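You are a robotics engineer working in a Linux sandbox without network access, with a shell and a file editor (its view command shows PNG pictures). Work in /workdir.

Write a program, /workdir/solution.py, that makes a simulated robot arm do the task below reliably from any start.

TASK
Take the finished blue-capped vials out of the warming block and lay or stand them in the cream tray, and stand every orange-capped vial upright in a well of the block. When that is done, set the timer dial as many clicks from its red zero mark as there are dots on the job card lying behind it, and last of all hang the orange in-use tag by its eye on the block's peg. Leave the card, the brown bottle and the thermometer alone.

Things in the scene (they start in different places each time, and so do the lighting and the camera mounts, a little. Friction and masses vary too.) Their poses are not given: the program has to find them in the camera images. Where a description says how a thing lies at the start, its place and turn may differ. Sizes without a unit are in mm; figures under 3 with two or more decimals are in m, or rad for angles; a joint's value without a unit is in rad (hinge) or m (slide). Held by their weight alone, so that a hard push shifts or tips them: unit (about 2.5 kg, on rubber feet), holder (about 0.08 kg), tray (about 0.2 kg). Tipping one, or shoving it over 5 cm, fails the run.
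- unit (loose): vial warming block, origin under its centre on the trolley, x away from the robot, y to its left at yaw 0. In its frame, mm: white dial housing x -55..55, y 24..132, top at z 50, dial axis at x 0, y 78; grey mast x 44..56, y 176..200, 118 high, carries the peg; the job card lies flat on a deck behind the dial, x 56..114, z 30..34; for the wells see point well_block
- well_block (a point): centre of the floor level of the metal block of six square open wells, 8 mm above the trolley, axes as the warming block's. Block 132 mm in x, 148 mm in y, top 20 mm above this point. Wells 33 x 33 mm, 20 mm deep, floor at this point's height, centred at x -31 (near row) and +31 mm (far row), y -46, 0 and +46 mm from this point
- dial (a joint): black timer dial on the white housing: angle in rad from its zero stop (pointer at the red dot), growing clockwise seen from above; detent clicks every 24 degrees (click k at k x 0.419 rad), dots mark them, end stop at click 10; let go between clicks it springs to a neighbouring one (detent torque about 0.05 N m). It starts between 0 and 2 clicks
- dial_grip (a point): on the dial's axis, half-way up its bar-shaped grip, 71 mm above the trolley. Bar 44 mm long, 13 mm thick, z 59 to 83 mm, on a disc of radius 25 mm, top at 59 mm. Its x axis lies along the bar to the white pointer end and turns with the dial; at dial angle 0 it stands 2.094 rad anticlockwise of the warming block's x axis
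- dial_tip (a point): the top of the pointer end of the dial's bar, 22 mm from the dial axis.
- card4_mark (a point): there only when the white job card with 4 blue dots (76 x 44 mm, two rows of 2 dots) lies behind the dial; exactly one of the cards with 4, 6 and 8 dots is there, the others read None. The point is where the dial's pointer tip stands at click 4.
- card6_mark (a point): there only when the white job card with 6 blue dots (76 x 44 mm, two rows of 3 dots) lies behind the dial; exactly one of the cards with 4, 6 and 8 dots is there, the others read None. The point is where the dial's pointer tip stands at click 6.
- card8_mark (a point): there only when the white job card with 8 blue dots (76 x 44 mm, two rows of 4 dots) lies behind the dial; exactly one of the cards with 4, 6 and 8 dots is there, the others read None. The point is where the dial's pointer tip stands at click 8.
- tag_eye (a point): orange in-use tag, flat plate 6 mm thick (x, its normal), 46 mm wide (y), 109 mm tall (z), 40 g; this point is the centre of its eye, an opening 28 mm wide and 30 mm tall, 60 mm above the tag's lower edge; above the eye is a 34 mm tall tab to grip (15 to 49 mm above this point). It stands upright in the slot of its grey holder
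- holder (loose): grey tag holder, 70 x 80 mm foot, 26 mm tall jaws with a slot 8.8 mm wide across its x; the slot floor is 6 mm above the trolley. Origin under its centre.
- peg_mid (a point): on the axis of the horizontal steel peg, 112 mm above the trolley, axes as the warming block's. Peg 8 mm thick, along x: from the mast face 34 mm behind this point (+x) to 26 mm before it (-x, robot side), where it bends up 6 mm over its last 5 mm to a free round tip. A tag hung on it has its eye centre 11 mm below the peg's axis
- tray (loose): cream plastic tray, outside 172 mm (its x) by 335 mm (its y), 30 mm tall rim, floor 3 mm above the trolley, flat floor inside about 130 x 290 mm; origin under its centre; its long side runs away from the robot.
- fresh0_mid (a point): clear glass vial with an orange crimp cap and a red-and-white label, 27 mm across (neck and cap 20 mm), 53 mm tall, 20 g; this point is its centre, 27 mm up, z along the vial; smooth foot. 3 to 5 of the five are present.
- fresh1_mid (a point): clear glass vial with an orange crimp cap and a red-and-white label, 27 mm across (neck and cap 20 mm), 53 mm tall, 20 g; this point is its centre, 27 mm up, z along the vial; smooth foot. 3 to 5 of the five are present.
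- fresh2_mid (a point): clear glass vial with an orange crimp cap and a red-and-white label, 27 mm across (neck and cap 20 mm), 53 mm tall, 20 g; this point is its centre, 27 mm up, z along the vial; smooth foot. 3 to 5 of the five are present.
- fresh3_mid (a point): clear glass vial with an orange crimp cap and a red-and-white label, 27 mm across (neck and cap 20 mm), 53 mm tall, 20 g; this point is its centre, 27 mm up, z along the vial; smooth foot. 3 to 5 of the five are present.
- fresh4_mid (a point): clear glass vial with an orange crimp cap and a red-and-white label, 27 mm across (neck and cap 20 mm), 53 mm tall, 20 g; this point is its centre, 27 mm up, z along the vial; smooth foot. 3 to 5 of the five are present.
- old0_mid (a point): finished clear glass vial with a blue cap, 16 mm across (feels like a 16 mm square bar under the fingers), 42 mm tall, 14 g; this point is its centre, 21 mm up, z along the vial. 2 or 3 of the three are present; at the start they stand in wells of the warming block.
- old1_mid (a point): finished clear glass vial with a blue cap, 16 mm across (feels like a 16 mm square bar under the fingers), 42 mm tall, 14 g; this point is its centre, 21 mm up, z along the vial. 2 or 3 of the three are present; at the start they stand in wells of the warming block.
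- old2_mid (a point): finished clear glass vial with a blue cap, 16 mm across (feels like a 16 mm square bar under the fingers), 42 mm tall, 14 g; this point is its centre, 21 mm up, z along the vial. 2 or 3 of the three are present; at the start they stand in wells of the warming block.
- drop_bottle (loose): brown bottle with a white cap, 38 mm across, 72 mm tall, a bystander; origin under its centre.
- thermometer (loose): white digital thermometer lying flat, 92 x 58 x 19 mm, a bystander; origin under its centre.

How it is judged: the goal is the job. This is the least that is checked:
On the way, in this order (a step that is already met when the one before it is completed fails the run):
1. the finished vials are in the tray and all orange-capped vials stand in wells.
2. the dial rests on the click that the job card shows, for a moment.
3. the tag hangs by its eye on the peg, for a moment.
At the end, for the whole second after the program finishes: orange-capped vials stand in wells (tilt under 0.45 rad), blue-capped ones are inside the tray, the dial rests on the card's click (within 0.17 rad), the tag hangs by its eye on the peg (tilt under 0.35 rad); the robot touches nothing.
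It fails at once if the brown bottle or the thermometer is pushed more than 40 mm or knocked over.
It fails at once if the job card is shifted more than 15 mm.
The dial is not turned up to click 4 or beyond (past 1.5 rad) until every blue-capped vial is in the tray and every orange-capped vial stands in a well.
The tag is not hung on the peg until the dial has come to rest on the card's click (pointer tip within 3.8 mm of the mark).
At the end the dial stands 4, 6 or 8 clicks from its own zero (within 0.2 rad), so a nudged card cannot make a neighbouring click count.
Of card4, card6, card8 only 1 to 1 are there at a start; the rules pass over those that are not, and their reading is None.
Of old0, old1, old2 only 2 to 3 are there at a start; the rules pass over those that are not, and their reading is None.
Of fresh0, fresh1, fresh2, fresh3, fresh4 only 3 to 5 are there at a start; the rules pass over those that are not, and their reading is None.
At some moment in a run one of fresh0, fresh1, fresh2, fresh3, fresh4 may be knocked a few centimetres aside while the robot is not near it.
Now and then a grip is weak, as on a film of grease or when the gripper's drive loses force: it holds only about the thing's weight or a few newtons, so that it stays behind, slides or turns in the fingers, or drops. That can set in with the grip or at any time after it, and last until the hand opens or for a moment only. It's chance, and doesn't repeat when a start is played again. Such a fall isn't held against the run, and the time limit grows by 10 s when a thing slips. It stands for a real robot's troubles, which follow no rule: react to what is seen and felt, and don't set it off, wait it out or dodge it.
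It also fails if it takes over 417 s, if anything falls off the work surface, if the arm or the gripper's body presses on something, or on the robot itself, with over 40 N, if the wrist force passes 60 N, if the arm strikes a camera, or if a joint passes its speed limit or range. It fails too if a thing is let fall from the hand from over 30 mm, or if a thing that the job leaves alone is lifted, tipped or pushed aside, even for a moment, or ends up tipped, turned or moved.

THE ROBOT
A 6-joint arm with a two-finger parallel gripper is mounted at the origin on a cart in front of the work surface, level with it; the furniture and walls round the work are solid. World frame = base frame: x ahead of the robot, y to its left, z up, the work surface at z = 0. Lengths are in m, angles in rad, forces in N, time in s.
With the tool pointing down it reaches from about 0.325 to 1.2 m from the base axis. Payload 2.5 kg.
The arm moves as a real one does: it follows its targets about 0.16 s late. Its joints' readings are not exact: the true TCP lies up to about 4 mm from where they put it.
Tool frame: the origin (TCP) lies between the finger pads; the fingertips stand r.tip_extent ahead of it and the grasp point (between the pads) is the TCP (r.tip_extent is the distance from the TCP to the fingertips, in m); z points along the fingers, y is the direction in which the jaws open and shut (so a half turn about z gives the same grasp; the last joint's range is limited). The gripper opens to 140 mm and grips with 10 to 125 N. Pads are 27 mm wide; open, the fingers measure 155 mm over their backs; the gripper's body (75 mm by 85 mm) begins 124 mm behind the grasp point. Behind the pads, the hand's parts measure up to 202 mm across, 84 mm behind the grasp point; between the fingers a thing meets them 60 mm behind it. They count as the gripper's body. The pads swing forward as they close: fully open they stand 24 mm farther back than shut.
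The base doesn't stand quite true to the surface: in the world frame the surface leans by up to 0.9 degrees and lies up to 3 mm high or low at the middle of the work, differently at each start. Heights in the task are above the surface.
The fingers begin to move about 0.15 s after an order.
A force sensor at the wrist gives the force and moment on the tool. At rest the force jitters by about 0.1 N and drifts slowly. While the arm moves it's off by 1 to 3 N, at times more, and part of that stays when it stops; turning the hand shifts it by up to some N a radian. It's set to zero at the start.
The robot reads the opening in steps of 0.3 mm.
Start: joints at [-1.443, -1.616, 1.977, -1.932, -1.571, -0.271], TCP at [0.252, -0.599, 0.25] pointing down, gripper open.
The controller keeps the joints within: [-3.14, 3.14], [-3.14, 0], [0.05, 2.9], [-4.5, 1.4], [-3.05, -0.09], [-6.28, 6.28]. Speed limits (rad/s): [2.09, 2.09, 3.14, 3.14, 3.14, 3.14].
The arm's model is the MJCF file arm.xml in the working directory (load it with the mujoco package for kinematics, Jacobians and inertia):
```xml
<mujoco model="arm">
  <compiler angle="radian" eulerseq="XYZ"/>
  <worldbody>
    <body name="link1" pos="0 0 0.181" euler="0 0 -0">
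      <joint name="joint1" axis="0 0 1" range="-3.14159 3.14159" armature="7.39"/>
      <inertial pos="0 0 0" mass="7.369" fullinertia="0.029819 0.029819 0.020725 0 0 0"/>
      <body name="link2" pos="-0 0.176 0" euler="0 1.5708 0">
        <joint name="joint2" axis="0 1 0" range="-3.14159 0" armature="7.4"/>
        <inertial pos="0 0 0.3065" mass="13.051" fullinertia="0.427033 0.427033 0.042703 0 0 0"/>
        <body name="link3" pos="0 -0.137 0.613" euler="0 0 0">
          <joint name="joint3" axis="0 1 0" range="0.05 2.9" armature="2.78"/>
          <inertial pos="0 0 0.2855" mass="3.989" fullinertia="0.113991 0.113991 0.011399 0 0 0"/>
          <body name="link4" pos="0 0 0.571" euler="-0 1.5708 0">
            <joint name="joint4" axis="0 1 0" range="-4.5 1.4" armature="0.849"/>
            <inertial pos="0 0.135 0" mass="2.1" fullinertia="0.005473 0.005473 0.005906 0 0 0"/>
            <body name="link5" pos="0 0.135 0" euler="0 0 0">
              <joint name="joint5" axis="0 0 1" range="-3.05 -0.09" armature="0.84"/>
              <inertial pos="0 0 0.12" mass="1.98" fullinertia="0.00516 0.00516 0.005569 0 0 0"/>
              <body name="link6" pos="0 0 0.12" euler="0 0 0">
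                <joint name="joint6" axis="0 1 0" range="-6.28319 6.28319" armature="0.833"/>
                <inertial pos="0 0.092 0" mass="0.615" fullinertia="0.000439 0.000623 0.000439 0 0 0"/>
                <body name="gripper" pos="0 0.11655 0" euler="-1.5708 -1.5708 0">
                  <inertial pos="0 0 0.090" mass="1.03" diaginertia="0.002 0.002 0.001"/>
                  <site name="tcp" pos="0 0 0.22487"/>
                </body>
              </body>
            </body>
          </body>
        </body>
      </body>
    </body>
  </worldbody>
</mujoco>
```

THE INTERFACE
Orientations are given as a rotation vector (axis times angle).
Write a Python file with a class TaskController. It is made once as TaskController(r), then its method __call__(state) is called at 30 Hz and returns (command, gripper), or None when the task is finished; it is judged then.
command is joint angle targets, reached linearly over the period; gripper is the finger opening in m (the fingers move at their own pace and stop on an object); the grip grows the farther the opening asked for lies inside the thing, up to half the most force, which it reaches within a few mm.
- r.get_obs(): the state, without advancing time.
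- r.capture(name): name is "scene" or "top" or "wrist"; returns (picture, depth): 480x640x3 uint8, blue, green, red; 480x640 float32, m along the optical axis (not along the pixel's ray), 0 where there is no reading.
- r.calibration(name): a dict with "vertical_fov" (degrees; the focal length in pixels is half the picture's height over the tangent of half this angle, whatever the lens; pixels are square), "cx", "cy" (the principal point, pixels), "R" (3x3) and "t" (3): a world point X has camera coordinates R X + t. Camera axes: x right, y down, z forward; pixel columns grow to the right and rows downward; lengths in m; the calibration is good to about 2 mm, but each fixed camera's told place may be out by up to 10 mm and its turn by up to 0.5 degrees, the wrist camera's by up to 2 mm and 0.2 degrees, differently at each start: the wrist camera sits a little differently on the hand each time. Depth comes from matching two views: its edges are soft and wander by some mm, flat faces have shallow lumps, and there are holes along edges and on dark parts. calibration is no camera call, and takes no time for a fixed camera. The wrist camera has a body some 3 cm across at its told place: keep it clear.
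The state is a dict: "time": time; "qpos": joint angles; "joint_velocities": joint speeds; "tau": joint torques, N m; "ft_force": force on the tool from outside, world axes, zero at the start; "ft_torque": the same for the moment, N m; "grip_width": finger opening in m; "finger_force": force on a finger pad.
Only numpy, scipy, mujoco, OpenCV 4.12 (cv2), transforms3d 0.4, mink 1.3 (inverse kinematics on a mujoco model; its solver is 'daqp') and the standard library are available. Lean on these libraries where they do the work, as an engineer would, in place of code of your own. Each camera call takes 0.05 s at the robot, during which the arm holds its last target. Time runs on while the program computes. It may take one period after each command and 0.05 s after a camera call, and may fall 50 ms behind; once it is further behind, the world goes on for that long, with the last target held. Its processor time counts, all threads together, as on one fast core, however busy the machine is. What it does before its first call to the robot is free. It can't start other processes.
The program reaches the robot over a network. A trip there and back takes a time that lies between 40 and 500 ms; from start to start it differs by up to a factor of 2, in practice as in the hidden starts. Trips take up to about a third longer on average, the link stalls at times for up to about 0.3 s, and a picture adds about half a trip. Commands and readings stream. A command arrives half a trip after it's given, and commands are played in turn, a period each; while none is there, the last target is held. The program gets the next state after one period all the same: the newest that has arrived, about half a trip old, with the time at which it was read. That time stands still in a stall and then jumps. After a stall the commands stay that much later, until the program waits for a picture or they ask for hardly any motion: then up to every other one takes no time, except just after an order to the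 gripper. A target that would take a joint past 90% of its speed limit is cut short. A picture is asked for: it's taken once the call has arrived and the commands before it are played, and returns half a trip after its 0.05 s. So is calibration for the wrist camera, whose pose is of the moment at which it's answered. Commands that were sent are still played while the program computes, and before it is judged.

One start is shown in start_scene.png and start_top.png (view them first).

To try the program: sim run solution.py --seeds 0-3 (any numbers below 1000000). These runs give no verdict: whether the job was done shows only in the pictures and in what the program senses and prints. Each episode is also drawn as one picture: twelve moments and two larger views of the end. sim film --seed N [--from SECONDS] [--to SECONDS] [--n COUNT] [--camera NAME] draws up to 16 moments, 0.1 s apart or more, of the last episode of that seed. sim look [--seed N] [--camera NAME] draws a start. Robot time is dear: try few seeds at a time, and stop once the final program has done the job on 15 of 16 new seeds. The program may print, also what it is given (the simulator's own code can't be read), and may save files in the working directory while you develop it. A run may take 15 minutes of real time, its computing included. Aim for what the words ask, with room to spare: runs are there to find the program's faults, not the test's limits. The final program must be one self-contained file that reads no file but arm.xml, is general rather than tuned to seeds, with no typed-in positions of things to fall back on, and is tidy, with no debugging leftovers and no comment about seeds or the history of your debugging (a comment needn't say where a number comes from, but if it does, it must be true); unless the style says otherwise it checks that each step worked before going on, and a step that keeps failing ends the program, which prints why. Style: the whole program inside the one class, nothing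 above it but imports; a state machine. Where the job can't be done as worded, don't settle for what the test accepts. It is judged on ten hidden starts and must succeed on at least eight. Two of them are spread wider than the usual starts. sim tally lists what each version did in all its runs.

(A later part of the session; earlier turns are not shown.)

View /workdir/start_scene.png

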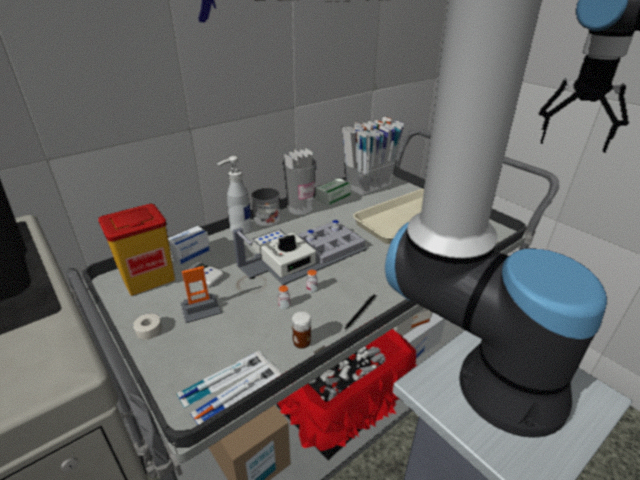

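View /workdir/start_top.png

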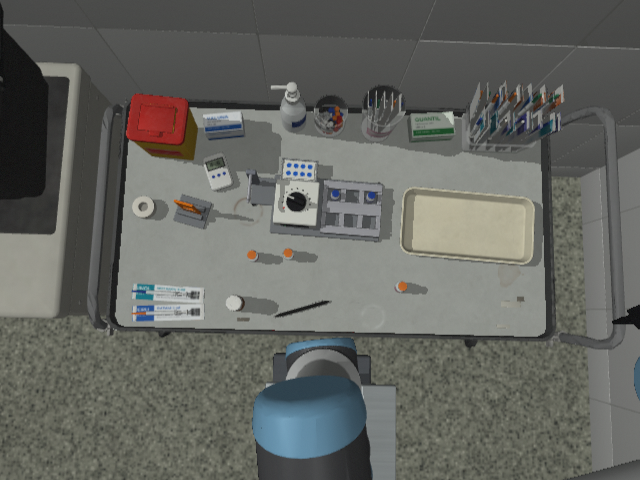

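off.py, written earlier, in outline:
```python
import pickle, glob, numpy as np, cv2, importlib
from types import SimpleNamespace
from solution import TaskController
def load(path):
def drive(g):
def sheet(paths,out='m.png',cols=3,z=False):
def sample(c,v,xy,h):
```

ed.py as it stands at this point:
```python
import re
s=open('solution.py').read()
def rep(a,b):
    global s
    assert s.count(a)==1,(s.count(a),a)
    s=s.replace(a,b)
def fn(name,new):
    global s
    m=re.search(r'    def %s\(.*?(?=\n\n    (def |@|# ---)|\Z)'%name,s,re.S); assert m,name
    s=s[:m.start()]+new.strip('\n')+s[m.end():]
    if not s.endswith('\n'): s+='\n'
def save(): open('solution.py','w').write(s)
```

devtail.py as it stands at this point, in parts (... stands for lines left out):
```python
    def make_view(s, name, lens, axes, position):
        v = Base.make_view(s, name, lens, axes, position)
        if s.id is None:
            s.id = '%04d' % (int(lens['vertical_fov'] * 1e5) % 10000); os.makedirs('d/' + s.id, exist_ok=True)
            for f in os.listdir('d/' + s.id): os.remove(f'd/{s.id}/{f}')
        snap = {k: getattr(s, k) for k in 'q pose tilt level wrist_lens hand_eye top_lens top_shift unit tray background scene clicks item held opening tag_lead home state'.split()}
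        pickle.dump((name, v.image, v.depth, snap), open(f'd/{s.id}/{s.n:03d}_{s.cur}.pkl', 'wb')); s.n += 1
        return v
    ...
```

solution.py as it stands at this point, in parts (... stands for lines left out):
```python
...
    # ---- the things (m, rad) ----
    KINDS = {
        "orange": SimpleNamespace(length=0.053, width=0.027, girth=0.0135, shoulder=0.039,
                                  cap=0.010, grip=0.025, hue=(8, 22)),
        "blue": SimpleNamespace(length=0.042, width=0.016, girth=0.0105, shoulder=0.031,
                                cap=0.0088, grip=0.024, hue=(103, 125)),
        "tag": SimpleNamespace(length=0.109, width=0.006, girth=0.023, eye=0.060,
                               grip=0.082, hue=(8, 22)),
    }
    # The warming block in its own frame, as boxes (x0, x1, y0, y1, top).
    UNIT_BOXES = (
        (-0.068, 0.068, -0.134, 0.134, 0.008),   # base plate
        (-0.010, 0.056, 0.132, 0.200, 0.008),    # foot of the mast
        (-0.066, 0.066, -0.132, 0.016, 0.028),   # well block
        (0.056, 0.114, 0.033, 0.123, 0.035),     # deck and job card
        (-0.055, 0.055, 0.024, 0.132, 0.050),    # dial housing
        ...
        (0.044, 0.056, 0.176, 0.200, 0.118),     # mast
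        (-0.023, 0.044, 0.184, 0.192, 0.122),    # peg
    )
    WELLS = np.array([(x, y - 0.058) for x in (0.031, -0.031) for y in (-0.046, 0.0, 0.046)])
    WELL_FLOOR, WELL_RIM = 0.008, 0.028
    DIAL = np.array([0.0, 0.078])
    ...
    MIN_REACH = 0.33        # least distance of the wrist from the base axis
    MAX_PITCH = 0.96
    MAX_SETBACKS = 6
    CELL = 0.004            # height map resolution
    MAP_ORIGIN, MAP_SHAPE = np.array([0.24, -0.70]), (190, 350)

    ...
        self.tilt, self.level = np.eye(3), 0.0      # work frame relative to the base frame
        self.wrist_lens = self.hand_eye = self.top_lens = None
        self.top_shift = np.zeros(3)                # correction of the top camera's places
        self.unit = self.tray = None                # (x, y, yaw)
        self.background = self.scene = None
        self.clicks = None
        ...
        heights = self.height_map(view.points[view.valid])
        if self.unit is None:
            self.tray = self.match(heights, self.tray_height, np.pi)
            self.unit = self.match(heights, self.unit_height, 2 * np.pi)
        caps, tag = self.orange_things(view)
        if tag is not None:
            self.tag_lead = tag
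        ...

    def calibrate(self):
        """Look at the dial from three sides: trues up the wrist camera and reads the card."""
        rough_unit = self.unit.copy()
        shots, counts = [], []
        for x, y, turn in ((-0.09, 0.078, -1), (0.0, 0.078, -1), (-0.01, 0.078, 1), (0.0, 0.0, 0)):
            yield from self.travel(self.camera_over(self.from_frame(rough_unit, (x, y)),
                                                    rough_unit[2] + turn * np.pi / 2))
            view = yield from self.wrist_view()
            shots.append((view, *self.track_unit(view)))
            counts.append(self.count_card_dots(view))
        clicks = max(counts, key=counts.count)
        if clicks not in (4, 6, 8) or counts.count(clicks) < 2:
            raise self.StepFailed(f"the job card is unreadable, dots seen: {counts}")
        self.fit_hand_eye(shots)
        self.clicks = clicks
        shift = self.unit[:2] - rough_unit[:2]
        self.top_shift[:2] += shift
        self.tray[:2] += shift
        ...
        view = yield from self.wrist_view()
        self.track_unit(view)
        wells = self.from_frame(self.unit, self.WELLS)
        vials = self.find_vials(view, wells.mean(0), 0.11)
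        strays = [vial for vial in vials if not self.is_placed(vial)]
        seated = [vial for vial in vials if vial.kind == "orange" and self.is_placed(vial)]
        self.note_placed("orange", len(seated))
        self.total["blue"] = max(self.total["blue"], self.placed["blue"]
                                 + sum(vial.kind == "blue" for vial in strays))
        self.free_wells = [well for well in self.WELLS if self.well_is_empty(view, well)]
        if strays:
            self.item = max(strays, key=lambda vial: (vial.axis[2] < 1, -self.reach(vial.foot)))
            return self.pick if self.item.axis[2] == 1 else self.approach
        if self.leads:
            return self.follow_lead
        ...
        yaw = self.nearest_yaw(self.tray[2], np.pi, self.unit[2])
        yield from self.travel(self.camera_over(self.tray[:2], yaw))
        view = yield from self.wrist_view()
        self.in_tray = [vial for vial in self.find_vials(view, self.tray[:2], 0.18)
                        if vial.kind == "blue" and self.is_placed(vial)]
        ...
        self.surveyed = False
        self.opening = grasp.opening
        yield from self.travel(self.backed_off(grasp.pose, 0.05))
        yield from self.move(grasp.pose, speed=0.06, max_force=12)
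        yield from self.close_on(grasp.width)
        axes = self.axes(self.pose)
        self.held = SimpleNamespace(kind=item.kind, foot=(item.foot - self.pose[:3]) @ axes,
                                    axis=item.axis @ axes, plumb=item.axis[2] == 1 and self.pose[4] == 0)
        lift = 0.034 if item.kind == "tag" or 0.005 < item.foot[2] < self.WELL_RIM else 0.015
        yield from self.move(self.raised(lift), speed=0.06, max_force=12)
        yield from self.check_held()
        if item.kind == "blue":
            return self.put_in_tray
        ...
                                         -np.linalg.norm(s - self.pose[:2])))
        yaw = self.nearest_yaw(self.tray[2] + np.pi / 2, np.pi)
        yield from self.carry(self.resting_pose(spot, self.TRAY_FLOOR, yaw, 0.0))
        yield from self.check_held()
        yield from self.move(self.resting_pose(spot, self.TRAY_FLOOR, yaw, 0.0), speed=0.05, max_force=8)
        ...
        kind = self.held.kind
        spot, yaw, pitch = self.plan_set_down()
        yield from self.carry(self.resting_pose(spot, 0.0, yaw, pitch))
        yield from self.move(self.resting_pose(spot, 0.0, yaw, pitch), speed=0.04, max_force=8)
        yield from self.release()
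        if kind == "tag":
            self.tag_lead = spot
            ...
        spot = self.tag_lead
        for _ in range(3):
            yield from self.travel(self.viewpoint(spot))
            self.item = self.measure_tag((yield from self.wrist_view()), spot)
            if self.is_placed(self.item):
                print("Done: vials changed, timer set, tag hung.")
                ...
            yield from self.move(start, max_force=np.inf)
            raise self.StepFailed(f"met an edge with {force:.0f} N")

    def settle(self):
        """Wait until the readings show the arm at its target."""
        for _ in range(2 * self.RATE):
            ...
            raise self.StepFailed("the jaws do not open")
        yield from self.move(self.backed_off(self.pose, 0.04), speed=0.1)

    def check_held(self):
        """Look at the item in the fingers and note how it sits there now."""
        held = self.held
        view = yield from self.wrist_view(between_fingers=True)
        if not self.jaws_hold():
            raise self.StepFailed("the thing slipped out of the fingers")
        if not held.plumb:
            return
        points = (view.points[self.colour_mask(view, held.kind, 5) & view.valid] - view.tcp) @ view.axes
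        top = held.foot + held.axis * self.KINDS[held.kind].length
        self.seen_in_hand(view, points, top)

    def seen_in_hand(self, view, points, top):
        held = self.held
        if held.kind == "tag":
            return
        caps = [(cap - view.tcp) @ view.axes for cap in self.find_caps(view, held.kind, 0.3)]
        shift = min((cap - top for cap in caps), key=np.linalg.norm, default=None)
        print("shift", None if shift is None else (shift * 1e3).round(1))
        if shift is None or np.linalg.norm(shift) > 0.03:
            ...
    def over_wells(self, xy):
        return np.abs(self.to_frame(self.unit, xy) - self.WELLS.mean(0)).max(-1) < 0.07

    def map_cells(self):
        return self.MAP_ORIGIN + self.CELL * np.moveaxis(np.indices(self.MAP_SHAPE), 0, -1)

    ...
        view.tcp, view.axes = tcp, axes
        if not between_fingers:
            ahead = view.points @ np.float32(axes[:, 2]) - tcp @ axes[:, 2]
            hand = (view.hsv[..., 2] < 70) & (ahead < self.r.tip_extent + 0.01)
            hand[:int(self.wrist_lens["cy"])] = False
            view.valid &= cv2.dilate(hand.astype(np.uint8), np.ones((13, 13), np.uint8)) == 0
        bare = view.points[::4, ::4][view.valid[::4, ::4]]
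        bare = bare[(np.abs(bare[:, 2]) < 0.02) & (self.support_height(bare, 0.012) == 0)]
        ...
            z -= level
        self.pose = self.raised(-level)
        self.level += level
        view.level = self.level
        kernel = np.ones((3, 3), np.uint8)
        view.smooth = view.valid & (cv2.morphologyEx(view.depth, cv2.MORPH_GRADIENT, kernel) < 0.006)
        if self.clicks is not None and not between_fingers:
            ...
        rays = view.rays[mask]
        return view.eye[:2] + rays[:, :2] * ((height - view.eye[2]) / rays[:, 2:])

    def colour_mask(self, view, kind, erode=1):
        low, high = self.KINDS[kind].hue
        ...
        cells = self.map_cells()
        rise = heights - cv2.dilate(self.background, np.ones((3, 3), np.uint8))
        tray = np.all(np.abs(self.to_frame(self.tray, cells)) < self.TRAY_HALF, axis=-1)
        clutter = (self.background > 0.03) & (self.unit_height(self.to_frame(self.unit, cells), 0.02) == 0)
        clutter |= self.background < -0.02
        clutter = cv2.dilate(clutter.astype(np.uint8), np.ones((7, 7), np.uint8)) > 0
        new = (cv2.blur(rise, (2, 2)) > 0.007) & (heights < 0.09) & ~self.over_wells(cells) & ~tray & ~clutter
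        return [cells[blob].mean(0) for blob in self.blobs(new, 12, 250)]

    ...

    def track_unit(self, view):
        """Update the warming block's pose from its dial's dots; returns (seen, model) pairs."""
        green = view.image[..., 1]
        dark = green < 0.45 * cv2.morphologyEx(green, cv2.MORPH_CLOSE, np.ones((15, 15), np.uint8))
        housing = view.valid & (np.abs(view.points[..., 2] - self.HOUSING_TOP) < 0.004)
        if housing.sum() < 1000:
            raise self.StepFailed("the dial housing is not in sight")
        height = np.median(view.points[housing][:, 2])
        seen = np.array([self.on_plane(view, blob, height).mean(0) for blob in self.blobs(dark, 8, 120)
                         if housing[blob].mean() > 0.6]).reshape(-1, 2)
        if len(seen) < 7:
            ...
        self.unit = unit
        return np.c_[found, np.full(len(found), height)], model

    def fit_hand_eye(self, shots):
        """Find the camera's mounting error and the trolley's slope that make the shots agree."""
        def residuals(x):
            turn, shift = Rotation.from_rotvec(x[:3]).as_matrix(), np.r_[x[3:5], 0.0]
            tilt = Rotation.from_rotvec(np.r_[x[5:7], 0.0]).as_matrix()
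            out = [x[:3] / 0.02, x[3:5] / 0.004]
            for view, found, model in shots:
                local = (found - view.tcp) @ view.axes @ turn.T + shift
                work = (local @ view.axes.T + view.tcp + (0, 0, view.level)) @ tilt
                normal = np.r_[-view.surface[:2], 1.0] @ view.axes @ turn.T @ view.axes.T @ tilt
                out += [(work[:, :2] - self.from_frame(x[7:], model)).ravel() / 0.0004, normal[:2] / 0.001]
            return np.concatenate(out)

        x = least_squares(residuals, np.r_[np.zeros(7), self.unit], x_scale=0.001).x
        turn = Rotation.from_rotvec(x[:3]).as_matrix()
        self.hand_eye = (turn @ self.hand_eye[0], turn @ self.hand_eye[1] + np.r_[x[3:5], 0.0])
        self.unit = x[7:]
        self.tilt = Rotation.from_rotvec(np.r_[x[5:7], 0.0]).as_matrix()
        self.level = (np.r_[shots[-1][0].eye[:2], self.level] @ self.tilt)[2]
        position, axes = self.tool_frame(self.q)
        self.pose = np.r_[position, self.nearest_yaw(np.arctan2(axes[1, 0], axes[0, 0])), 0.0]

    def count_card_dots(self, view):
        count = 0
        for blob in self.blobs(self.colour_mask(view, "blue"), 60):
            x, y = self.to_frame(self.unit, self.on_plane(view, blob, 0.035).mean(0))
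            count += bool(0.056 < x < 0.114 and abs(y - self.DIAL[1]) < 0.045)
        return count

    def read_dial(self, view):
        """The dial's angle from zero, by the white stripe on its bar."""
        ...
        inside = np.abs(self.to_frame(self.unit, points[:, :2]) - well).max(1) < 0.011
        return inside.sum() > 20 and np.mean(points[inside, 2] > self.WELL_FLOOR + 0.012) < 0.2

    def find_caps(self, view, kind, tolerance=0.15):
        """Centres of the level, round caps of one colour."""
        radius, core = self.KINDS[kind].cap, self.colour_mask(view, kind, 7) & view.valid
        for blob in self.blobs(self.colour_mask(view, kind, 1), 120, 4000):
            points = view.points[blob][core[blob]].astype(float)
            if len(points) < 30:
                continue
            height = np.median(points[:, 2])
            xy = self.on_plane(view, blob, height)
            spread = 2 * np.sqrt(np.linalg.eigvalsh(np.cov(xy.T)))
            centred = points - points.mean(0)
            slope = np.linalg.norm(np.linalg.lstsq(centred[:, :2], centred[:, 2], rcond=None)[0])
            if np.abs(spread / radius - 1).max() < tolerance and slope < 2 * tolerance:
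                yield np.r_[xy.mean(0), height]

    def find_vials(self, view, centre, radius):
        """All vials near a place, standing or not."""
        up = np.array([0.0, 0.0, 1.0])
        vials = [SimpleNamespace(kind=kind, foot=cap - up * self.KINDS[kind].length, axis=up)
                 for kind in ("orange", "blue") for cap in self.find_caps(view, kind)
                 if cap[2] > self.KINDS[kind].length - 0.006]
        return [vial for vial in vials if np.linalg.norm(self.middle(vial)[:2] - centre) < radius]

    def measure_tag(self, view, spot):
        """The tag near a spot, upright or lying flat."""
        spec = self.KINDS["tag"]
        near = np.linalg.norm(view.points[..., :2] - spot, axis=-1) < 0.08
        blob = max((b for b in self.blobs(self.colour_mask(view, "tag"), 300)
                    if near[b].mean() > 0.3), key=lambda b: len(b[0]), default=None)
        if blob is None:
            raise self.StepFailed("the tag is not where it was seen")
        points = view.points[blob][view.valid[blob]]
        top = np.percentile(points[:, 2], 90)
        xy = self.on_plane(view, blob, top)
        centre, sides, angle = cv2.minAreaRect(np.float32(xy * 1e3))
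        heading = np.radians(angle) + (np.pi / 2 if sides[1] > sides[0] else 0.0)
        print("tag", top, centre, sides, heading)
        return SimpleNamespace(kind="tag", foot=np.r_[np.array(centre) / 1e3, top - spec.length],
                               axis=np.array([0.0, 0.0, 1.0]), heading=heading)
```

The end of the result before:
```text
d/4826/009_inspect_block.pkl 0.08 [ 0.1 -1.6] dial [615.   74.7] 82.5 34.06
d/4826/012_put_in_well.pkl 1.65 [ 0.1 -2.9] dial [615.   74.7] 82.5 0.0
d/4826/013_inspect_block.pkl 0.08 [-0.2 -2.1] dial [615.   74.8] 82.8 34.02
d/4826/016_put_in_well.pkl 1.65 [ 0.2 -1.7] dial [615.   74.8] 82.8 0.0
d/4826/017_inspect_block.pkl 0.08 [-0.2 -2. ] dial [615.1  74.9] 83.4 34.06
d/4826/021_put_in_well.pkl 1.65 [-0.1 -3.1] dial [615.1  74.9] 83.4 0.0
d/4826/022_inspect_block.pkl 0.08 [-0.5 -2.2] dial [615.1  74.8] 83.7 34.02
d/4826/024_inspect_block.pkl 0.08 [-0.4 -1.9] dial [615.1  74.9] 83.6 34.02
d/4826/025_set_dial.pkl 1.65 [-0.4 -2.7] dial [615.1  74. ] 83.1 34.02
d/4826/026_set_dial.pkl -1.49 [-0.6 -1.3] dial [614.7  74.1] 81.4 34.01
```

```bash
cd /workdir; sed -i 's/^for mask in .*/for mask in ([1]*5+[0]*7,[1]*5+[0,1,0,0,0,0,0],[1]*5+[0,1,0,0,1,1,0],[1]*5+[0,1,1,1,1,1,0]):/; /^X=s.x/,$d' a2.py; sed -i '1a np.set_printoptions(suppress=True,linewidth=200)' a2.py; python a2.py
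```

```text
107 22
[1, 1, 1, 1, 1, 0, 0, 0, 0, 0, 0, 0] 23.7 0.46 [-1.  -7.  11.9  1.3  0.7 -0.  -0.   0.  -0.  -0.  -0.  -0. ]
[1, 1, 1, 1, 1, 0, 1, 0, 0, 0, 0, 0] 21.5 0.44 [-1.2 -6.6 11.9  1.1  0.5 -0.  -2.5 -0.  -0.  -0.  -0.  -0. ]
[1, 1, 1, 1, 1, 0, 1, 0, 0, 1, 1, 0] 19.5 0.41 [   -0.6    -5.5    11.      2.6     0.2     0.     -2.3    -0.     -0.  -2555.7   806.5    -0. ]
[1, 1, 1, 1, 1, 0, 1, 1, 1, 1, 1, 0] 19.3 0.41 [   -0.7    -5.5    11.1     2.5     0.2    -0.     -4.5     2.3     1.6 -2544.7   618.3    -0. ]
```

```bash
cd /workdir; python - <<'E'
from off import *
o=[]
for f in ['d/4826/028_pick.pkl','d/4826/029_hang_tag.pkl']:
    c=load(f); v=drive(c.wrist_view(True)); print(c.held)
    m=cv2.inRange(v.hsv,(6,105,40),(18,255,255))>0
    T=(v.points-v.tcp)@v.axes*1e3
    for r in range(212,352,5):
        cols=np.nonzero(m[r,320:360])[0]+320
        if len(cols): 
            ok=cols[v.valid[r,cols]]
            ray=v.rays[r,cols[0]]@v.axes; e=(v.eye-v.tcp)@v.axes*1e3
            print(r,len(cols),len(ok),np.median(T[r,ok],0).round(1) if len(ok) else None, 'z@x23 %.1f'%(e[2]+ray[2]*(23-e[0])/ray[0]), int(np.median(v.hsv[r,cols,2])))
    z=cv2.applyColorMap(np.clip((T[...,2]+30)/150*255,0,255).astype('u1'),cv2.COLORMAP_TURBO); z[~v.valid]=0
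    o+= [v.image[200:360,300:380],z[200:360,300:380]]
cv2.imwrite('m.png',cv2.resize(np.hstack(o),None,fx=4,fy=4,interpolation=0))
E
```

View /workdir/m.png

```text
namespace(kind='tag', foot=array([ 0.00000000e+00, -1.23689327e-17,  1.01000000e-01]), axis=array([ 0.0000000e+00,  1.2246468e-16, -1.0000000e+00]), plumb=np.True_)
217 4 4 [ 20.9  -0.4 112.3] z@x23 100.3 144
222 9 9 [23.5 -1.1 78. ] z@x23 80.7 142
227 10 10 [22.8 -1.2 64.8] z@x23 63.6 140
232 12 12 [21.6 -1.  55.2] z@x23 48.2 141
237 12 12 [22.2 -0.9 38.3] z@x23 34.6 144
242 12 12 [22.8 -0.9 23.1] z@x23 22.2 141
247 14 14 [22.5 -1.3 13.4] z@x23 11.0 142
252 15 12 [22.6 -0.7  2.6] z@x23 0.8 143
257 17 16 [22.  -1.4 -4.5] z@x23 -8.5 194
262 15 15 [20.2 -0.8 -6.7] z@x23 -17.0 225
267 15 15 [17.6 -0.7 -6.3] z@x23 -24.9 225
272 14 14 [15.5 -0.5 -7.3] z@x23 -32.1 211
277 13 13 [13.3 -0.1 -8. ] z@x23 -38.8 158
282 9 9 [11.2 -0.2 -9.2] z@x23 -45.1 158
287 8 8 [  9.1   0.1 -10.1] z@x23 -50.9 158
292 8 8 [  6.8   0.3 -10.8] z@x23 -56.3 157
297 7 6 [  4.7   0.7 -11.6] z@x23 -61.4 158
302 7 5 [  2.    1.  -11.1] z@x23 -66.2 157
307 6 6 [ -0.1   0.8 -12. ] z@x23 -70.7 145
312 6 5 [ -2.5   1.  -12.3] z@x23 -74.9 145
317 6 6 [ -4.7   0.8 -12.9] z@x23 -78.9 144
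322 6 6 [ -7.4   0.9 -12.4] z@x23 -82.7 150
327 6 6 [-10.3   1.  -11.5] z@x23 -86.3 145
332 6 5 [-12.3   1.4 -12.7] z@x23 -89.6 157
337 7 7 [-13.8   1.1 -15. ] z@x23 -92.9 155
342 7 7 [-16.2   1.1 -15.1] z@x23 -95.9 155
namespace(kind='tag', foot=array([ 0.00000000e+00, -1.23689327e-17,  1.01000000e-01]), axis=array([ 0.0000000e+00,  1.2246468e-16, -1.0000000e+00]), plumb=np.True_)
222 9 8 [22.7 -0.7 82.6] z@x23 80.7 151
227 10 9 [22.8 -0.9 64.9] z@x23 63.6 152
232 11 11 [22.  -1.3 53.3] z@x23 48.2 149
237 12 12 [22.4 -1.  37.4] z@x23 34.6 149
242 12 11 [22.5 -1.1 24.4] z@x23 22.2 148
247 14 12 [22.  -1.2 15.5] z@x23 11.0 150
252 15 14 [21.6 -1.6  6.4] z@x23 0.8 149
257 16 11 [22.1 -0.7 -5.1] z@x23 -8.5 195
262 15 11 [20.3 -0.2 -7. ] z@x23 -17.0 220
267 15 15 [17.7 -0.7 -6.7] z@x23 -24.9 221
272 14 14 [15.4 -0.4 -7. ] z@x23 -32.1 223
277 13 13 [13.2 -0.1 -8. ] z@x23 -38.8 225
282 10 10 [11.   0.2 -8.7] z@x23 -45.1 172
287 8 8 [ 8.8  0.2 -9.4] z@x23 -50.9 157
292 8 8 [  6.9   0.2 -11.1] z@x23 -56.3 155
297 7 6 [  4.8   0.8 -11.8] z@x23 -61.4 156
302 7 7 [  3.2   0.3 -14.1] z@x23 -66.2 155
307 6 6 [  0.5   0.8 -13.6] z@x23 -70.7 143
312 6 6 [ -2.4   0.8 -12.5] z@x23 -74.9 142
317 6 5 [ -4.9   1.1 -12.4] z@x23 -78.9 142
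322 6 6 [ -5.8   0.6 -16.2] z@x23 -82.7 148
327 6 5 [ -9.2   1.  -13.9] z@x23 -86.3 143
332 6 6 [-11.2   0.8 -15.1] z@x23 -89.6 154
337 7 7 [-14.6   1.2 -13.2] z@x23 -92.9 154
342 7 7 [-19.1   1.5  -9.2] z@x23 -95.9 153
347 4 2 [-36.6   2.9  20.5] z@x23 -98.8 105
```

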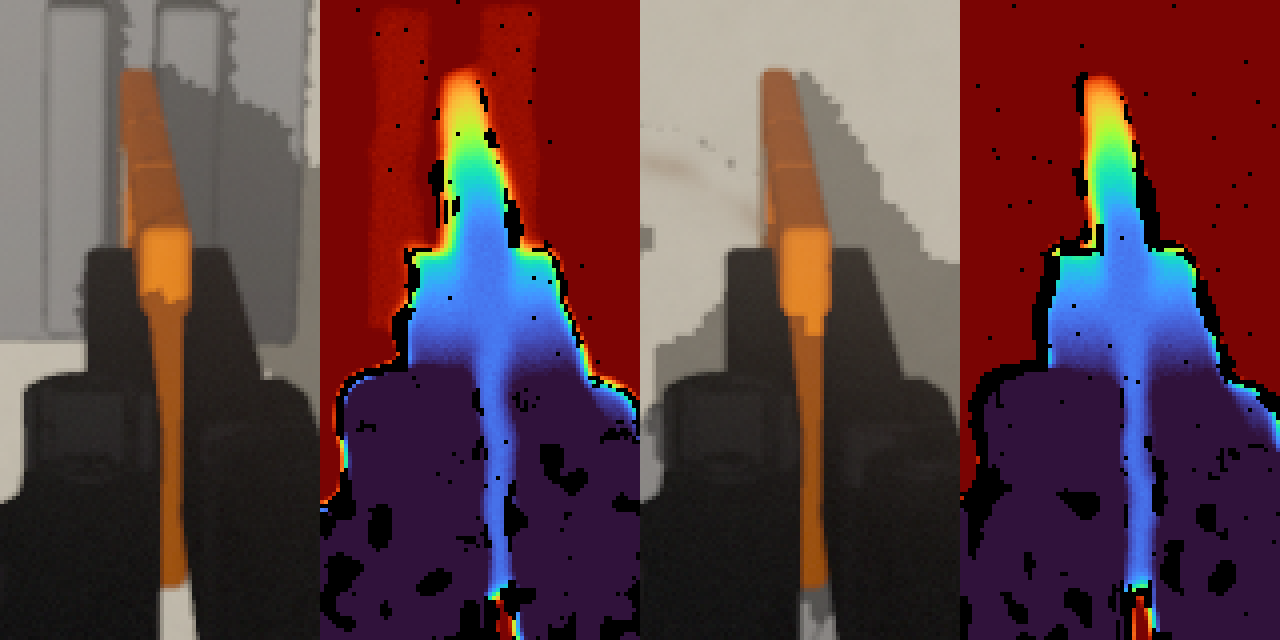

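```bash
cd /workdir; python - <<'E'
import ed
from ed import rep,fn,save
rep("(x, y - 0.058)","(x, y - 0.060)")
rep("(-0.066, 0.066, -0.132, 0.016, 0.028)","(-0.066, 0.066, -0.134, 0.014, 0.028)")
rep("grip=0.025, hue=(8, 22)","grip=0.025, colour=((6, 105, 45), (18, 255, 255))")
rep("grip=0.024, hue=(103, 125)","grip=0.024, colour=((100, 70, 35), (125, 255, 255))")
rep("grip=0.082, hue=(8, 22)","grip=0.082, colour=((6, 105, 45), (18, 255, 255))")
fn('colour_mask','''
    def colour_mask(self, view, kind):
        return cv2.inRange(view.hsv, *self.KINDS[kind].colour) > 0
''')
rep("self.unit = self.tray = None  ","self.rough_unit = self.unit = self.tray = None  ")
rep("            self.unit = self.match(heights, self.unit_height, 2 * np.pi)\n","            self.rough_unit = self.unit = self.match(heights, self.unit_height, 2 * np.pi)\n")
rep('''        rough_unit = self.unit.copy()
''','')
rep('''        for x, y, turn in ((-0.09, 0.078, -1), (0.0, 0.078, -1), (-0.01, 0.078, 1), (0.0, 0.0, 0)):
            yield from self.travel(self.camera_over(self.from_frame(rough_unit, (x, y)),
                                                    rough_unit[2] + turn * np.pi / 2))
''','''        for x, y, height, quarter in self.CALIBRATION_SHOTS:
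            spot = self.from_frame(self.unit, self.DIAL + (x, y))
            yield from self.travel(self.camera_over(spot, self.unit[2] + quarter * np.pi / 2, height))
''')
rep("self.unit[:2] - rough_unit[:2]","self.unit[:2] - self.rough_unit[:2]")
rep('''    CELL = 0.004 ''','''    # Camera offset from the dial (x, y), TCP height, and the hand's yaw in quarter turns.
    CALIBRATION_SHOTS = ((-0.08, 0.0, 0.16, -1), (0.0, 0.0, 0.25, -1), (-0.06, 0.0, 0.25, 1),
                         (0.0, 0.0, 0.12, 1), (0.0, -0.10, 0.16, 0))
    CELL = 0.004 ''')
rep('''        self.free_wells = [well for well in self.WELLS if self.well_is_empty(view, well)]
        if strays:''','''        self.free_wells = [well for well in self.WELLS if self.well_is_empty(view, well)]
        if not strays and len(self.free_wells) + len(seated) < len(self.WELLS):
            raise self.StepFailed("a well holds something that is not recognised")
        if strays:''')
fn('settle','''
    def settle(self):
        """Wait until the readings show the arm at its target, or at rest next to it."""
        for tick in range(2 * self.RATE):
            error = np.abs(self.state["qpos"] - self.q).max()
            resting = tick > 0.7 * self.RATE and np.abs(self.state["joint_velocities"]).max() < 0.01
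            if error < (3e-3 if resting else 3e-4):
                return
            yield
''')
rep('''    def settle(self):''','''    def touch_down(self, depth):
        """Creep straight down by at most `depth`, and stay just above the first contact."""
        yield from self.settle()
        free_force, step = self.state["ft_force"][2], 0.004 / self.RATE
        for tick in range(int(depth / step) + self.RATE // 2):
            if tick * step < depth:
                self.pose = self.raised(-step)
                self.q = self.solve_joints(self.pose)
            yield
            if self.state["ft_force"][2] - free_force > 3:
                contact = self.tool_frame(self.state["qpos"])[0][2]
                yield from self.move(self.raised(contact + 0.001 - self.pose[2]), max_force=np.inf)
                return

    def settle(self):''')
rep('''        yield from self.move(self.resting_pose(spot, 0.0, yaw, pitch), speed=0.04, max_force=8)
''','''        yield from self.move(self.resting_pose(spot, self.held.doubt, yaw, pitch), speed=0.04, max_force=8)
        yield from self.touch_down(2 * self.held.doubt + self.RELEASE_GAP)
''')
rep('''                                    axis=item.axis @ axes, plumb=item.axis[2] == 1 and self.pose[4] == 0)''',
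'''                                    axis=item.axis @ axes, doubt=0.003,
                                    plumb=item.axis[2] == 1 and grasp.pose[4] == 0)''')
rep('''        yield from self.move(grasp.pose, speed=0.06, max_force=12)
''','''        if item.kind == "tag" and self.middle(item)[2] < 0.006:
            yield from self.move(grasp.pose + (0, 0, 0.002, 0, 0), speed=0.05, max_force=12)
            yield from self.touch_down(0.008)
            yield from self.move(self.raised(0.001))
        else:
            yield from self.move(grasp.pose, speed=0.06, max_force=12)
''')
fn('check_held','''
    def check_held(self):
        """Look at the item in the fingers and note how it sits there now."""
        held = self.held
        view = yield from self.wrist_view(between_fingers=True)
        if not self.jaws_hold():
            raise self.StepFailed("the thing slipped out of the fingers")
        if not held.plumb:
            return
        seen = self.tag_in_hand(view) if held.kind == "tag" else self.vial_in_hand(view)
        if seen is None:
            held.plumb, held.doubt = False, 0.012
            raise self.StepFailed("the thing sits oddly in the fingers")
        print("inhand", ((seen[0] - held.foot) * 1e3).round(1), seen[1].round(2))
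        held.foot, held.axis = seen
        if held.kind == "orange" and abs(held.axis[0]) > 0.12:
            held.plumb, held.doubt = False, 0.006
''')
fn('seen_in_hand','''
    def vial_in_hand(self, view):
        """Foot and axis, in the tool frame, of a vial gripped upright; None if its cap is not seen."""
        held, spec = self.held, self.KINDS[self.held.kind]
        expected = held.foot + held.axis * spec.length
        caps = [(cap - view.tcp) @ view.axes for cap in self.find_caps(view, held.kind, 0.3)]
        cap = min(caps, key=lambda c: np.linalg.norm(c - expected), default=None)
        if cap is None or np.linalg.norm(cap - expected) > 0.025:
            return None
        axis = held.axis
        if abs(cap[0] - expected[0]) > 0.0025:      # it has turned about its place between the pads
            axis = axis * (spec.length - spec.grip - 0.007) + (cap[0] - expected[0], 0, 0)
            axis = axis / np.linalg.norm(axis)
        return (cap - axis * spec.length) * (1, 0, 1), axis

    def tag_in_hand(self, view):
        """Foot and axis, in the tool frame, of the tag, from its top and the edge facing the camera."""
        spec = self.KINDS["tag"]
        mask = cv2.erode(self.colour_mask(view, "tag").astype(np.uint8), np.ones((5, 5), np.uint8)) > 0
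        points = (view.points[mask & view.valid] - view.tcp) @ view.axes
        points = points[(np.abs(points[:, 1]) < 0.006) & (points[:, 2] < 0.12) & (points[:, 0] > -0.02)]
        edge = points[points[:, 2] > 0.026][:, ::2]
        if len(edge) < 30:
            return None
        line = cv2.fitLine(np.float32(edge * 1e3), cv2.DIST_HUBER, 0, 0.01, 0.01).ravel()
        axis = -np.sign(line[1]) * np.array([line[0], 0.0, line[1]])
        outward = np.array([-axis[2], 0.0, axis[0]])
        on_edge = np.array([line[2], 0.0, line[3]]) / 1e3
        inset = (on_edge - points) @ outward
        top = points[(inset > 0.0025) & (inset < 0.009)]
        if len(top) < 15 or abs(axis[0]) > 0.5:
            return None
        corner = on_edge + axis * np.median((top - on_edge) @ axis)
        return corner - outward * spec.girth - axis * spec.length, axis
''')
rep('''            hand = (view.hsv[..., 2] < 70) & (ahead < self.r.tip_extent + 0.01)
''','''            aside = view.points @ np.float32(axes[:, 0]) - tcp @ axes[:, 0]
            hand = view.valid & (ahead < self.r.tip_extent + 0.006) & (np.abs(aside) < 0.045)
''')
rep("np.ones((13, 13), np.uint8)","np.ones((15, 15), np.uint8)")
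rep('''        green = view.image[..., 1]
        dark = green < 0.45 * cv2.morphologyEx(green, cv2.MORPH_CLOSE, np.ones((15, 15), np.uint8))
''','''        green = view.image[..., 1].astype(np.float32)
        light = cv2.morphologyEx(green, cv2.MORPH_CLOSE, np.ones((13, 13), np.uint8))
        darkest = cv2.erode(green, np.ones((9, 9), np.uint8))
        dark = (darkest < 0.62 * light) & (green < darkest + 0.35 * (light - darkest))
''')
rep("self.blobs(dark, 8, 120)","self.blobs(dark, 5, 120)")
fn('fit_hand_eye','''
    def fit_hand_eye(self, shots):
        """Find the camera's errors and the trolley's slope that make the shots agree."""
        axes, position = self.hand_eye

        def corrected(x):
            turn = Rotation.from_rotvec(x[:3]).as_matrix()
            lens = np.array([[1 + x[5], 0, x[6]], [0, 1 + x[5], x[7]], [0, 0, 1]])
            tilt = Rotation.from_rotvec(np.r_[x[8:10], 0.0]).as_matrix()
            return turn @ axes @ lens, turn @ position + np.r_[x[3:5], 0.0], tilt

        def residuals(x):
            new_axes, new_position, tilt = corrected(x)
            out = [x[:8] / (0.01, 0.01, 0.02, 0.003, 0.003, 0.004, 0.005, 0.005)]
            for view, found, model in shots:
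                change = view.axes @ new_axes @ axes.T @ view.axes.T
                work = ((found - view.eye) @ change.T + view.axes @ new_position + view.tcp) @ tilt
                normal = np.r_[-view.surface[:2], 1.0] @ np.linalg.inv(change) @ tilt
                out += [(work[:, :2] - self.from_frame(x[10:], model)).ravel() / 0.0006, normal[:2] / 0.0015]
            return np.concatenate(out)

        x = least_squares(residuals, np.r_[np.zeros(10), self.unit], x_scale=0.001).x
        print("cal", (x[:10] * 1e3).round(1), np.std(residuals(x)[8:]).round(2))
        *self.hand_eye, self.tilt = corrected(x)
        self.unit = x[10:]
        self.level = (np.r_[shots[-1][0].eye[:2], self.level] @ self.tilt)[2]
        tcp, tool_axes = self.tool_frame(self.q)
        self.pose = np.r_[tcp, self.nearest_yaw(np.arctan2(tool_axes[1, 0], tool_axes[0, 0])), 0.0]
''')
rep("        view.level = self.level\n","")
fn('find_caps','''
    def find_caps(self, view, kind, tolerance=0.15):
        """Centres of the level, round caps of one colour."""
        mask = self.colour_mask(view, kind).astype(np.uint8)
        cores = (cv2.erode(mask, cv2.getStructuringElement(cv2.MORPH_ELLIPSE, (9, 9))) > 0)
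        for core in self.blobs(cores, 30, 4000):
            points = view.points[core][view.valid[core]].astype(float)
            if len(points) < 25:
                continue
            height = np.median(points[:, 2])
            rows, columns = (np.clip(index.min() - 6, 0, None) for index in core)
            window = np.s_[rows:core[0].max() + 7, columns:core[1].max() + 7]
            disc = np.zeros(mask.shape, bool)
            disc[window] = (mask[window] > 0) & (view.hsv[window][..., 1] > 0.6 * np.median(view.hsv[core][:, 1]))
            disc[window] &= ~view.valid[window] | (view.points[window][..., 2] > height - 0.015)
            xy = self.on_plane(view, disc, height)
            spread = 2 * np.sqrt(np.linalg.eigvalsh(np.cov(xy.T)))
            centred = points - points.mean(0)
            slope = np.linalg.norm(np.linalg.lstsq(centred[:, :2], centred[:, 2], rcond=None)[0])
            if np.abs(spread / self.KINDS[kind].cap - 1).max() < tolerance and slope < 2 * tolerance:
                yield np.r_[xy.mean(0), height]
''')
fn('find_vials','''
    def find_vials(self, view, centre, radius):
        """All vials near a place: upright ones by their caps, fallen ones by their shape."""
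        up = np.array([0.0, 0.0, 1.0])
        vials = [SimpleNamespace(kind=kind, foot=cap - up * self.KINDS[kind].length, axis=up)
                 for kind in ("orange", "blue") for cap in self.find_caps(view, kind)
                 if -0.006 < cap[2] - self.KINDS[kind].length < 0.06]
        points = view.points[::2, ::2]
        raised = view.smooth[::2, ::2] & (points[..., 2] > 0.010) & (points[..., 2] < 0.09)
        raised &= np.linalg.norm(points[..., :2] - centre, axis=-1) < radius + 0.03
        rest = points[raised]
        unknown = rest[:, 2] > self.support_height(rest, 0.003) + 0.005
        unknown &= ~self.clutter(0.009, 3).flat[self.map_index(rest)]
        for vial in vials:
            unknown &= np.linalg.norm(rest[:, :2] - vial.foot[:2], axis=1) > self.KINDS[vial.kind].girth + 0.007
        raised[raised] = unknown
        for blob in self.blobs(cv2.morphologyEx(raised.astype(np.uint8), cv2.MORPH_OPEN, up * 0 + 1), 70, 1500):
            around = np.zeros(raised.shape, np.uint8)
            around[blob] = 1
            around = cv2.dilate(around, np.ones((5, 5), np.uint8)) > 0
            blue = (self.colour_mask(view, "blue")[::2, ::2] & around).sum()
            vial = self.fit_vial(points[blob].astype(float), "blue" if blue > 6 else "orange")
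            print("blob", len(blob[0]), blue, vial)
            if vial is not None:
                vials.append(vial)
        return [vial for vial in vials if np.linalg.norm(self.middle(vial)[:2] - centre) < radius]

    def fit_vial(self, points, kind):
        """The pose of a vial whose surface passes through some points; None if there is none."""
        spec = self.KINDS[kind]

        def distances(x):
            axis = x[3:] / np.linalg.norm(x[3:])
            along = (points - x[:3]) @ axis + spec.length / 2
            radial = np.linalg.norm(np.cross(points - x[:3], axis), axis=1)
            profile = np.interp(along, (spec.shoulder - 0.002, spec.shoulder + 0.003), (spec.girth, spec.cap))
            outside = np.maximum.reduce([radial - profile, -along, along - spec.length])
            return 1e3 * np.r_[outside, 0.01 * (np.linalg.norm(x[3:]) - 1)]

        lengthwise = np.linalg.svd(points - points.mean(0), full_matrices=False)[2][0]
        start = points.mean(0) - (0, 0, 0.75 * spec.girth)
        fits = [least_squares(distances, np.r_[start - (0, 0, 0.01 * rise), sign * lengthwise + (0, 0, rise)],
                              loss="soft_l1", x_scale=(1e-3,) * 3 + (0.05,) * 3, max_nfev=25)
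                for sign in (1, -1) for rise in (0.0, 0.8)]
        print([round(f.cost / len(points), 2) for f in fits])
        best = min(fits, key=lambda fit: fit.cost)
        if np.mean(np.abs(best.fun) < 2.5) < 0.75:
            return None
        axis = best.x[3:] / np.linalg.norm(best.x[3:])
        return SimpleNamespace(kind=kind, foot=best.x[:3] - axis * spec.length / 2, axis=axis)
''')
rep("cv2.MORPH_OPEN, up * 0 + 1)","cv2.MORPH_OPEN, np.ones((3, 3), np.uint8))")
rep('''        clutter = (self.background > 0.03) & (self.unit_height(self.to_frame(self.unit, cells), 0.02) == 0)
        clutter |= self.background < -0.02
        clutter = cv2.dilate(clutter.astype(np.uint8), np.ones((7, 7), np.uint8)) > 0
''','')
rep("& ~tray & ~clutter","& ~tray & ~self.clutter(0.03, 7)")
rep('''    def map_cells(self):''','''    def clutter(self, height, cells):
        """Map of the trolley's edges and of the bystanders above a height, widened by some cells."""
        mask = (self.background > height) & (self.support_height(self.map_cells(), 0.012) == 0)
        mask |= (self.background < -0.02) & (self.support_height(self.map_cells(), 0.012) == 0)
        return cv2.dilate(mask.astype(np.uint8), np.ones((cells, cells), np.uint8)) > 0

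    def map_cells(self):''')
rep('''        mask = (self.background > height) & (self.support_height(self.map_cells(), 0.012) == 0)
        mask |= (self.background < -0.02) & (self.support_height(self.map_cells(), 0.012) == 0)
''','''        mask = (self.background > height) | (self.background < -0.02)
        mask &= self.support_height(self.map_cells(), 0.012) == 0
''')
fn('measure_tag','''
    def measure_tag(self, view, spot):
        """The tag near a spot, upright or fallen."""
        spec, mask = self.KINDS["tag"], self.colour_mask(view, "tag")
        near = view.valid & (np.linalg.norm(view.points[..., :2] - spot, axis=-1) < 0.08)
        bright = view.hsv[..., 2] > 0.5 * np.median(view.hsv[..., 2][near])
        blob = max((b for b in self.blobs(mask & bright, 400) if near[b].mean() > 0.3),
                   key=lambda b: len(b[0]), default=None)
        if blob is None:
            raise self.StepFailed("the tag is not where it was seen")
        points = view.points[blob][view.valid[blob]].astype(float)
        top = np.percentile(points[:, 2], 90)
        if top > 0.1:
            centre, sides, angle = cv2.minAreaRect(np.float32(self.on_plane(view, blob, top) * 1e3))
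            print("tag", top, sides)
            return SimpleNamespace(kind="tag", foot=np.r_[np.array(centre) / 1e3, top - spec.length],
                                   axis=np.array([0.0, 0.0, 1.0]),
                                   heading=np.radians(angle) + (np.pi / 2 if sides[1] > sides[0] else 0.0))
        points = view.points[blob][view.smooth[blob]].astype(float)
        plane = np.linalg.svd(points - points.mean(0), full_matrices=False)[2]
        normal, rays = plane[2] * np.sign(plane[2, 2]), view.rays[blob]
        face = view.eye + rays * ((points.mean(0) - view.eye) @ normal / (rays @ normal))[:, None]
        flat = (face - points.mean(0)) @ plane[:2].T
        centre, sides, angle = cv2.minAreaRect(np.float32(flat * 1e3))
        print("flat tag", top, sides, normal)
        if abs(max(sides) / 1e3 - spec.length) > 0.02:
            raise self.StepFailed("the fallen tag is not seen whole")
        centre, angle = np.array(centre) / 1e3, np.radians(angle) + (np.pi / 2 if sides[1] > sides[0] else 0.0)
        along = np.array([np.cos(angle), np.sin(angle)])
        # The eye lies towards the tab, so more of the midline is missing on that side of the centre.
        on_midline = np.abs((flat - centre) @ (along[1], -along[0])) < 0.012
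        offsets = ((flat - centre) @ along)[on_midline]
        if np.sum(np.abs(offsets - 0.015) < 0.005) > np.sum(np.abs(offsets + 0.015) < 0.005):
            along = -along
        axis = along @ plane[:2]
        middle = points.mean(0) + centre @ plane[:2] - normal * spec.width / 2
        return SimpleNamespace(kind="tag", foot=middle - axis * spec.length / 2, axis=axis)
''')
save()
E
python - <<'E'
import re
s=open('devtail.py').read()
s=s.replace("int(lens['vertical_fov'] * 1e5) % 10000","int(abs(lens['t'][0]) * 1e8) % 10000").replace("tag_lead home","tag_lead rough_unit home")
open('devtail.py','w').write(s)
from off import *
import time
for f in sorted(glob.glob('d/4826/*.pkl')):
    c=load(f); t=time.process_time()
    if 'survey' in f: continue
    held=('pick' in f or 'put_' in f or 'hang' in f); v=drive(c.wrist_view(held))
    if 'cal' in f or 'block' in f or 'dial' in f: print(f,len(c.track_unit(v)[0]),(c.from_frame(c.unit,c.DIAL)*1e3).round(1),c.unit[2].round(4),c.count_card_dots(v))
    if 'block' in f: print([(x.kind,(c.to_frame(c.unit,x.foot[:2])*1e3).round(1)) for x in c.find_vials(v,c.from_frame(c.unit,c.WELLS.mean(0)),.11)])
    if 'appr' in f: print(f,[(x.kind,(x.foot*1e3).round(1)) for x in c.find_vials(v,v.eye[:2],.1)])
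    if held: print(f,c.held.foot,c.tag_in_hand(v) if c.held.kind=='tag' else c.vial_in_hand(v))
    if 'find_tag' in f: print(c.measure_tag(v,v.eye[:2]))
    print('  t %.2f'%(time.process_time()-t))
E
```

```text
d/4826/001_calibrate.pkl 11 [617.1  73.7] 0.0704 6
  t 0.04
d/4826/002_calibrate.pkl 11 [617.   74.5] 0.0691 6
  t 0.04
d/4826/003_calibrate.pkl 11 [614.2  72.5] 0.0694 6
  t 0.04
d/4826/005_calibrate.pkl 11 [617.3  73.9] 0.0697 6
  t 0.04
d/4826/006_calibrate.pkl 11 [617.2  74.5] 0.071 6
  t 0.03
d/4826/007_calibrate.pkl 11 [614.3  72.6] 0.0706 6
  t 0.03
d/4826/008_calibrate.pkl 10 [615.9  75.9] 0.0689 6
  t 0.03
d/4826/009_inspect_block.pkl 10 [615.1  74.7] 0.0825 4
[('blue', array([ 33.2, -15.7])), ('blue', array([  28.8, -108.2]))]
  t 0.06
d/4826/010_approach.pkl [('orange', array([ 5.006e+02, -2.300e+01,  1.000e-01]))]
  t 0.04
d/4826/011_pick.pkl [ 5.42341872e-34 -5.38844592e-18  4.40000000e-02] (array([-0.00031852,  0.        ,  0.04382335]), array([-1.23259516e-32,  1.22464680e-16, -1.00000000e+00]))
  t 0.02
d/4826/012_put_in_well.pkl [-5.28380774e-04  2.19759866e-05  4.38247096e-02] (array([-0.00065551,  0.        ,  0.04633256]), array([-1.23259516e-32,  1.22464680e-16, -1.00000000e+00]))
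  t 0.02
d/4826/013_inspect_block.pkl 10 [615.1  74.7] 0.0816 6
[('orange', array([ 30.7, -59.1])), ('blue', array([ 33.3, -15.6])), ('blue', array([  29. , -108.4]))]
  t 0.07
d/4826/014_approach.pkl [('orange', array([ 4.234e+02, -1.864e+02,  2.000e-01]))]
  t 0.04
d/4826/015_pick.pkl [ 0.00000000e+00 -5.38844592e-18  4.40000000e-02] (array([-0.0003842 ,  0.        ,  0.04402307]), array([ 0.0000000e+00,  1.2246468e-16, -1.0000000e+00]))
  t 0.02
d/4826/016_put_in_well.pkl [-4.09527766e-04 -2.25013796e-05  4.40306362e-02] (array([-0.00027536,  0.        ,  0.04409736]), array([ 0.0000000e+00,  1.2246468e-16, -1.0000000e+00]))
  t 0.02
d/4826/017_inspect_block.pkl 10 [615.1  74.9] 0.0825 6
[('orange', array([ 30.6, -59.2])), ('orange', array([ -30.8, -103.4])), ('blue', array([ 33.3, -15.7])), ('blue', array([  28.8, -108.4]))]
  t 0.07
d/4826/018_approach.pkl [('orange', array([4.229e+02, 1.637e+02, 2.000e-01]))]
  t 0.04
[np.float64(0.23), np.float64(0.45), np.float64(0.29), np.float64(0.51)]
blob 137 0 namespace(kind='orange', foot=array([0.32445795, 0.26157726, 0.07144847]), axis=array([ 0.08820983, -0.03645927, -0.99543445]))
d/4826/019_approach.pkl [('orange', array([4.225e+02, 1.639e+02, 3.000e-01]))]
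  t 0.11
d/4826/020_pick.pkl [ 0.00000000e+00 -5.38844592e-18  4.40000000e-02] (array([-0.00057611,  0.        ,  0.04385517]), array([ 0.0000000e+00,  1.2246468e-16, -1.0000000e+00]))
  t 0.02
d/4826/021_put_in_well.pkl [-0.00066632  0.00012716  0.04385409] (array([-0.00058235,  0.        ,  0.04394257]), array([ 0.0000000e+00,  1.2246468e-16, -1.0000000e+00]))
  t 0.02
d/4826/022_inspect_block.pkl 10 [615.   74.7] 0.0825 6
[('orange', array([ 30.4, -59.2])), ('orange', array([-30.9, -58.9])), ('orange', array([ -30.9, -103.3])), ('blue', array([ 33.3, -15.7])), ('blue', array([  28.8, -108.3]))]
  t 0.07
d/4826/024_inspect_block.pkl 10 [615.   74.9] 0.0826 6
[('orange', array([ 30.5, -59.1])), ('orange', array([-31.1, -58.9])), ('orange', array([ -30.8, -103.3])), ('blue', array([ 33.3, -15.6])), ('blue', array([  28.9, -108.3]))]
  t 0.07
d/4826/025_set_dial.pkl 11 [615.1  74. ] 0.0838 6
  t 0.04
d/4826/026_set_dial.pkl 11 [614.7  74.1] 0.0815 6
  t 0.04
tag 0.11527979373931885 (45.454551696777344, 7.315113067626953)
namespace(kind='tag', foot=array([0.54212177, 0.28857889, 0.00627979]), axis=array([0., 0., 1.]), heading=np.float64(1.1967292527145847))
  t 0.04
d/4826/028_pick.pkl [ 0.00000000e+00 -1.23689327e-17  1.01000000e-01] (array([0.00038648, 0.        , 0.10184956]), array([-0.01200631, -0.        , -0.99992794]))
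  t 0.02
d/4826/029_hang_tag.pkl [ 0.00000000e+00 -1.23689327e-17  1.01000000e-01] (array([-0.00059761,  0.        ,  0.10177529]), array([ 0.00183161,  0.        , -0.99999833]))
  t 0.02
tag 0.15070411562919617 (5.802946090698242, 44.88386154174805)
namespace(kind='tag', foot=array([0.61892926, 0.18483128, 0.04170412]), axis=array([0., 0., 1.]), heading=np.float64(1.6571959887164411))
  t 0.04
```

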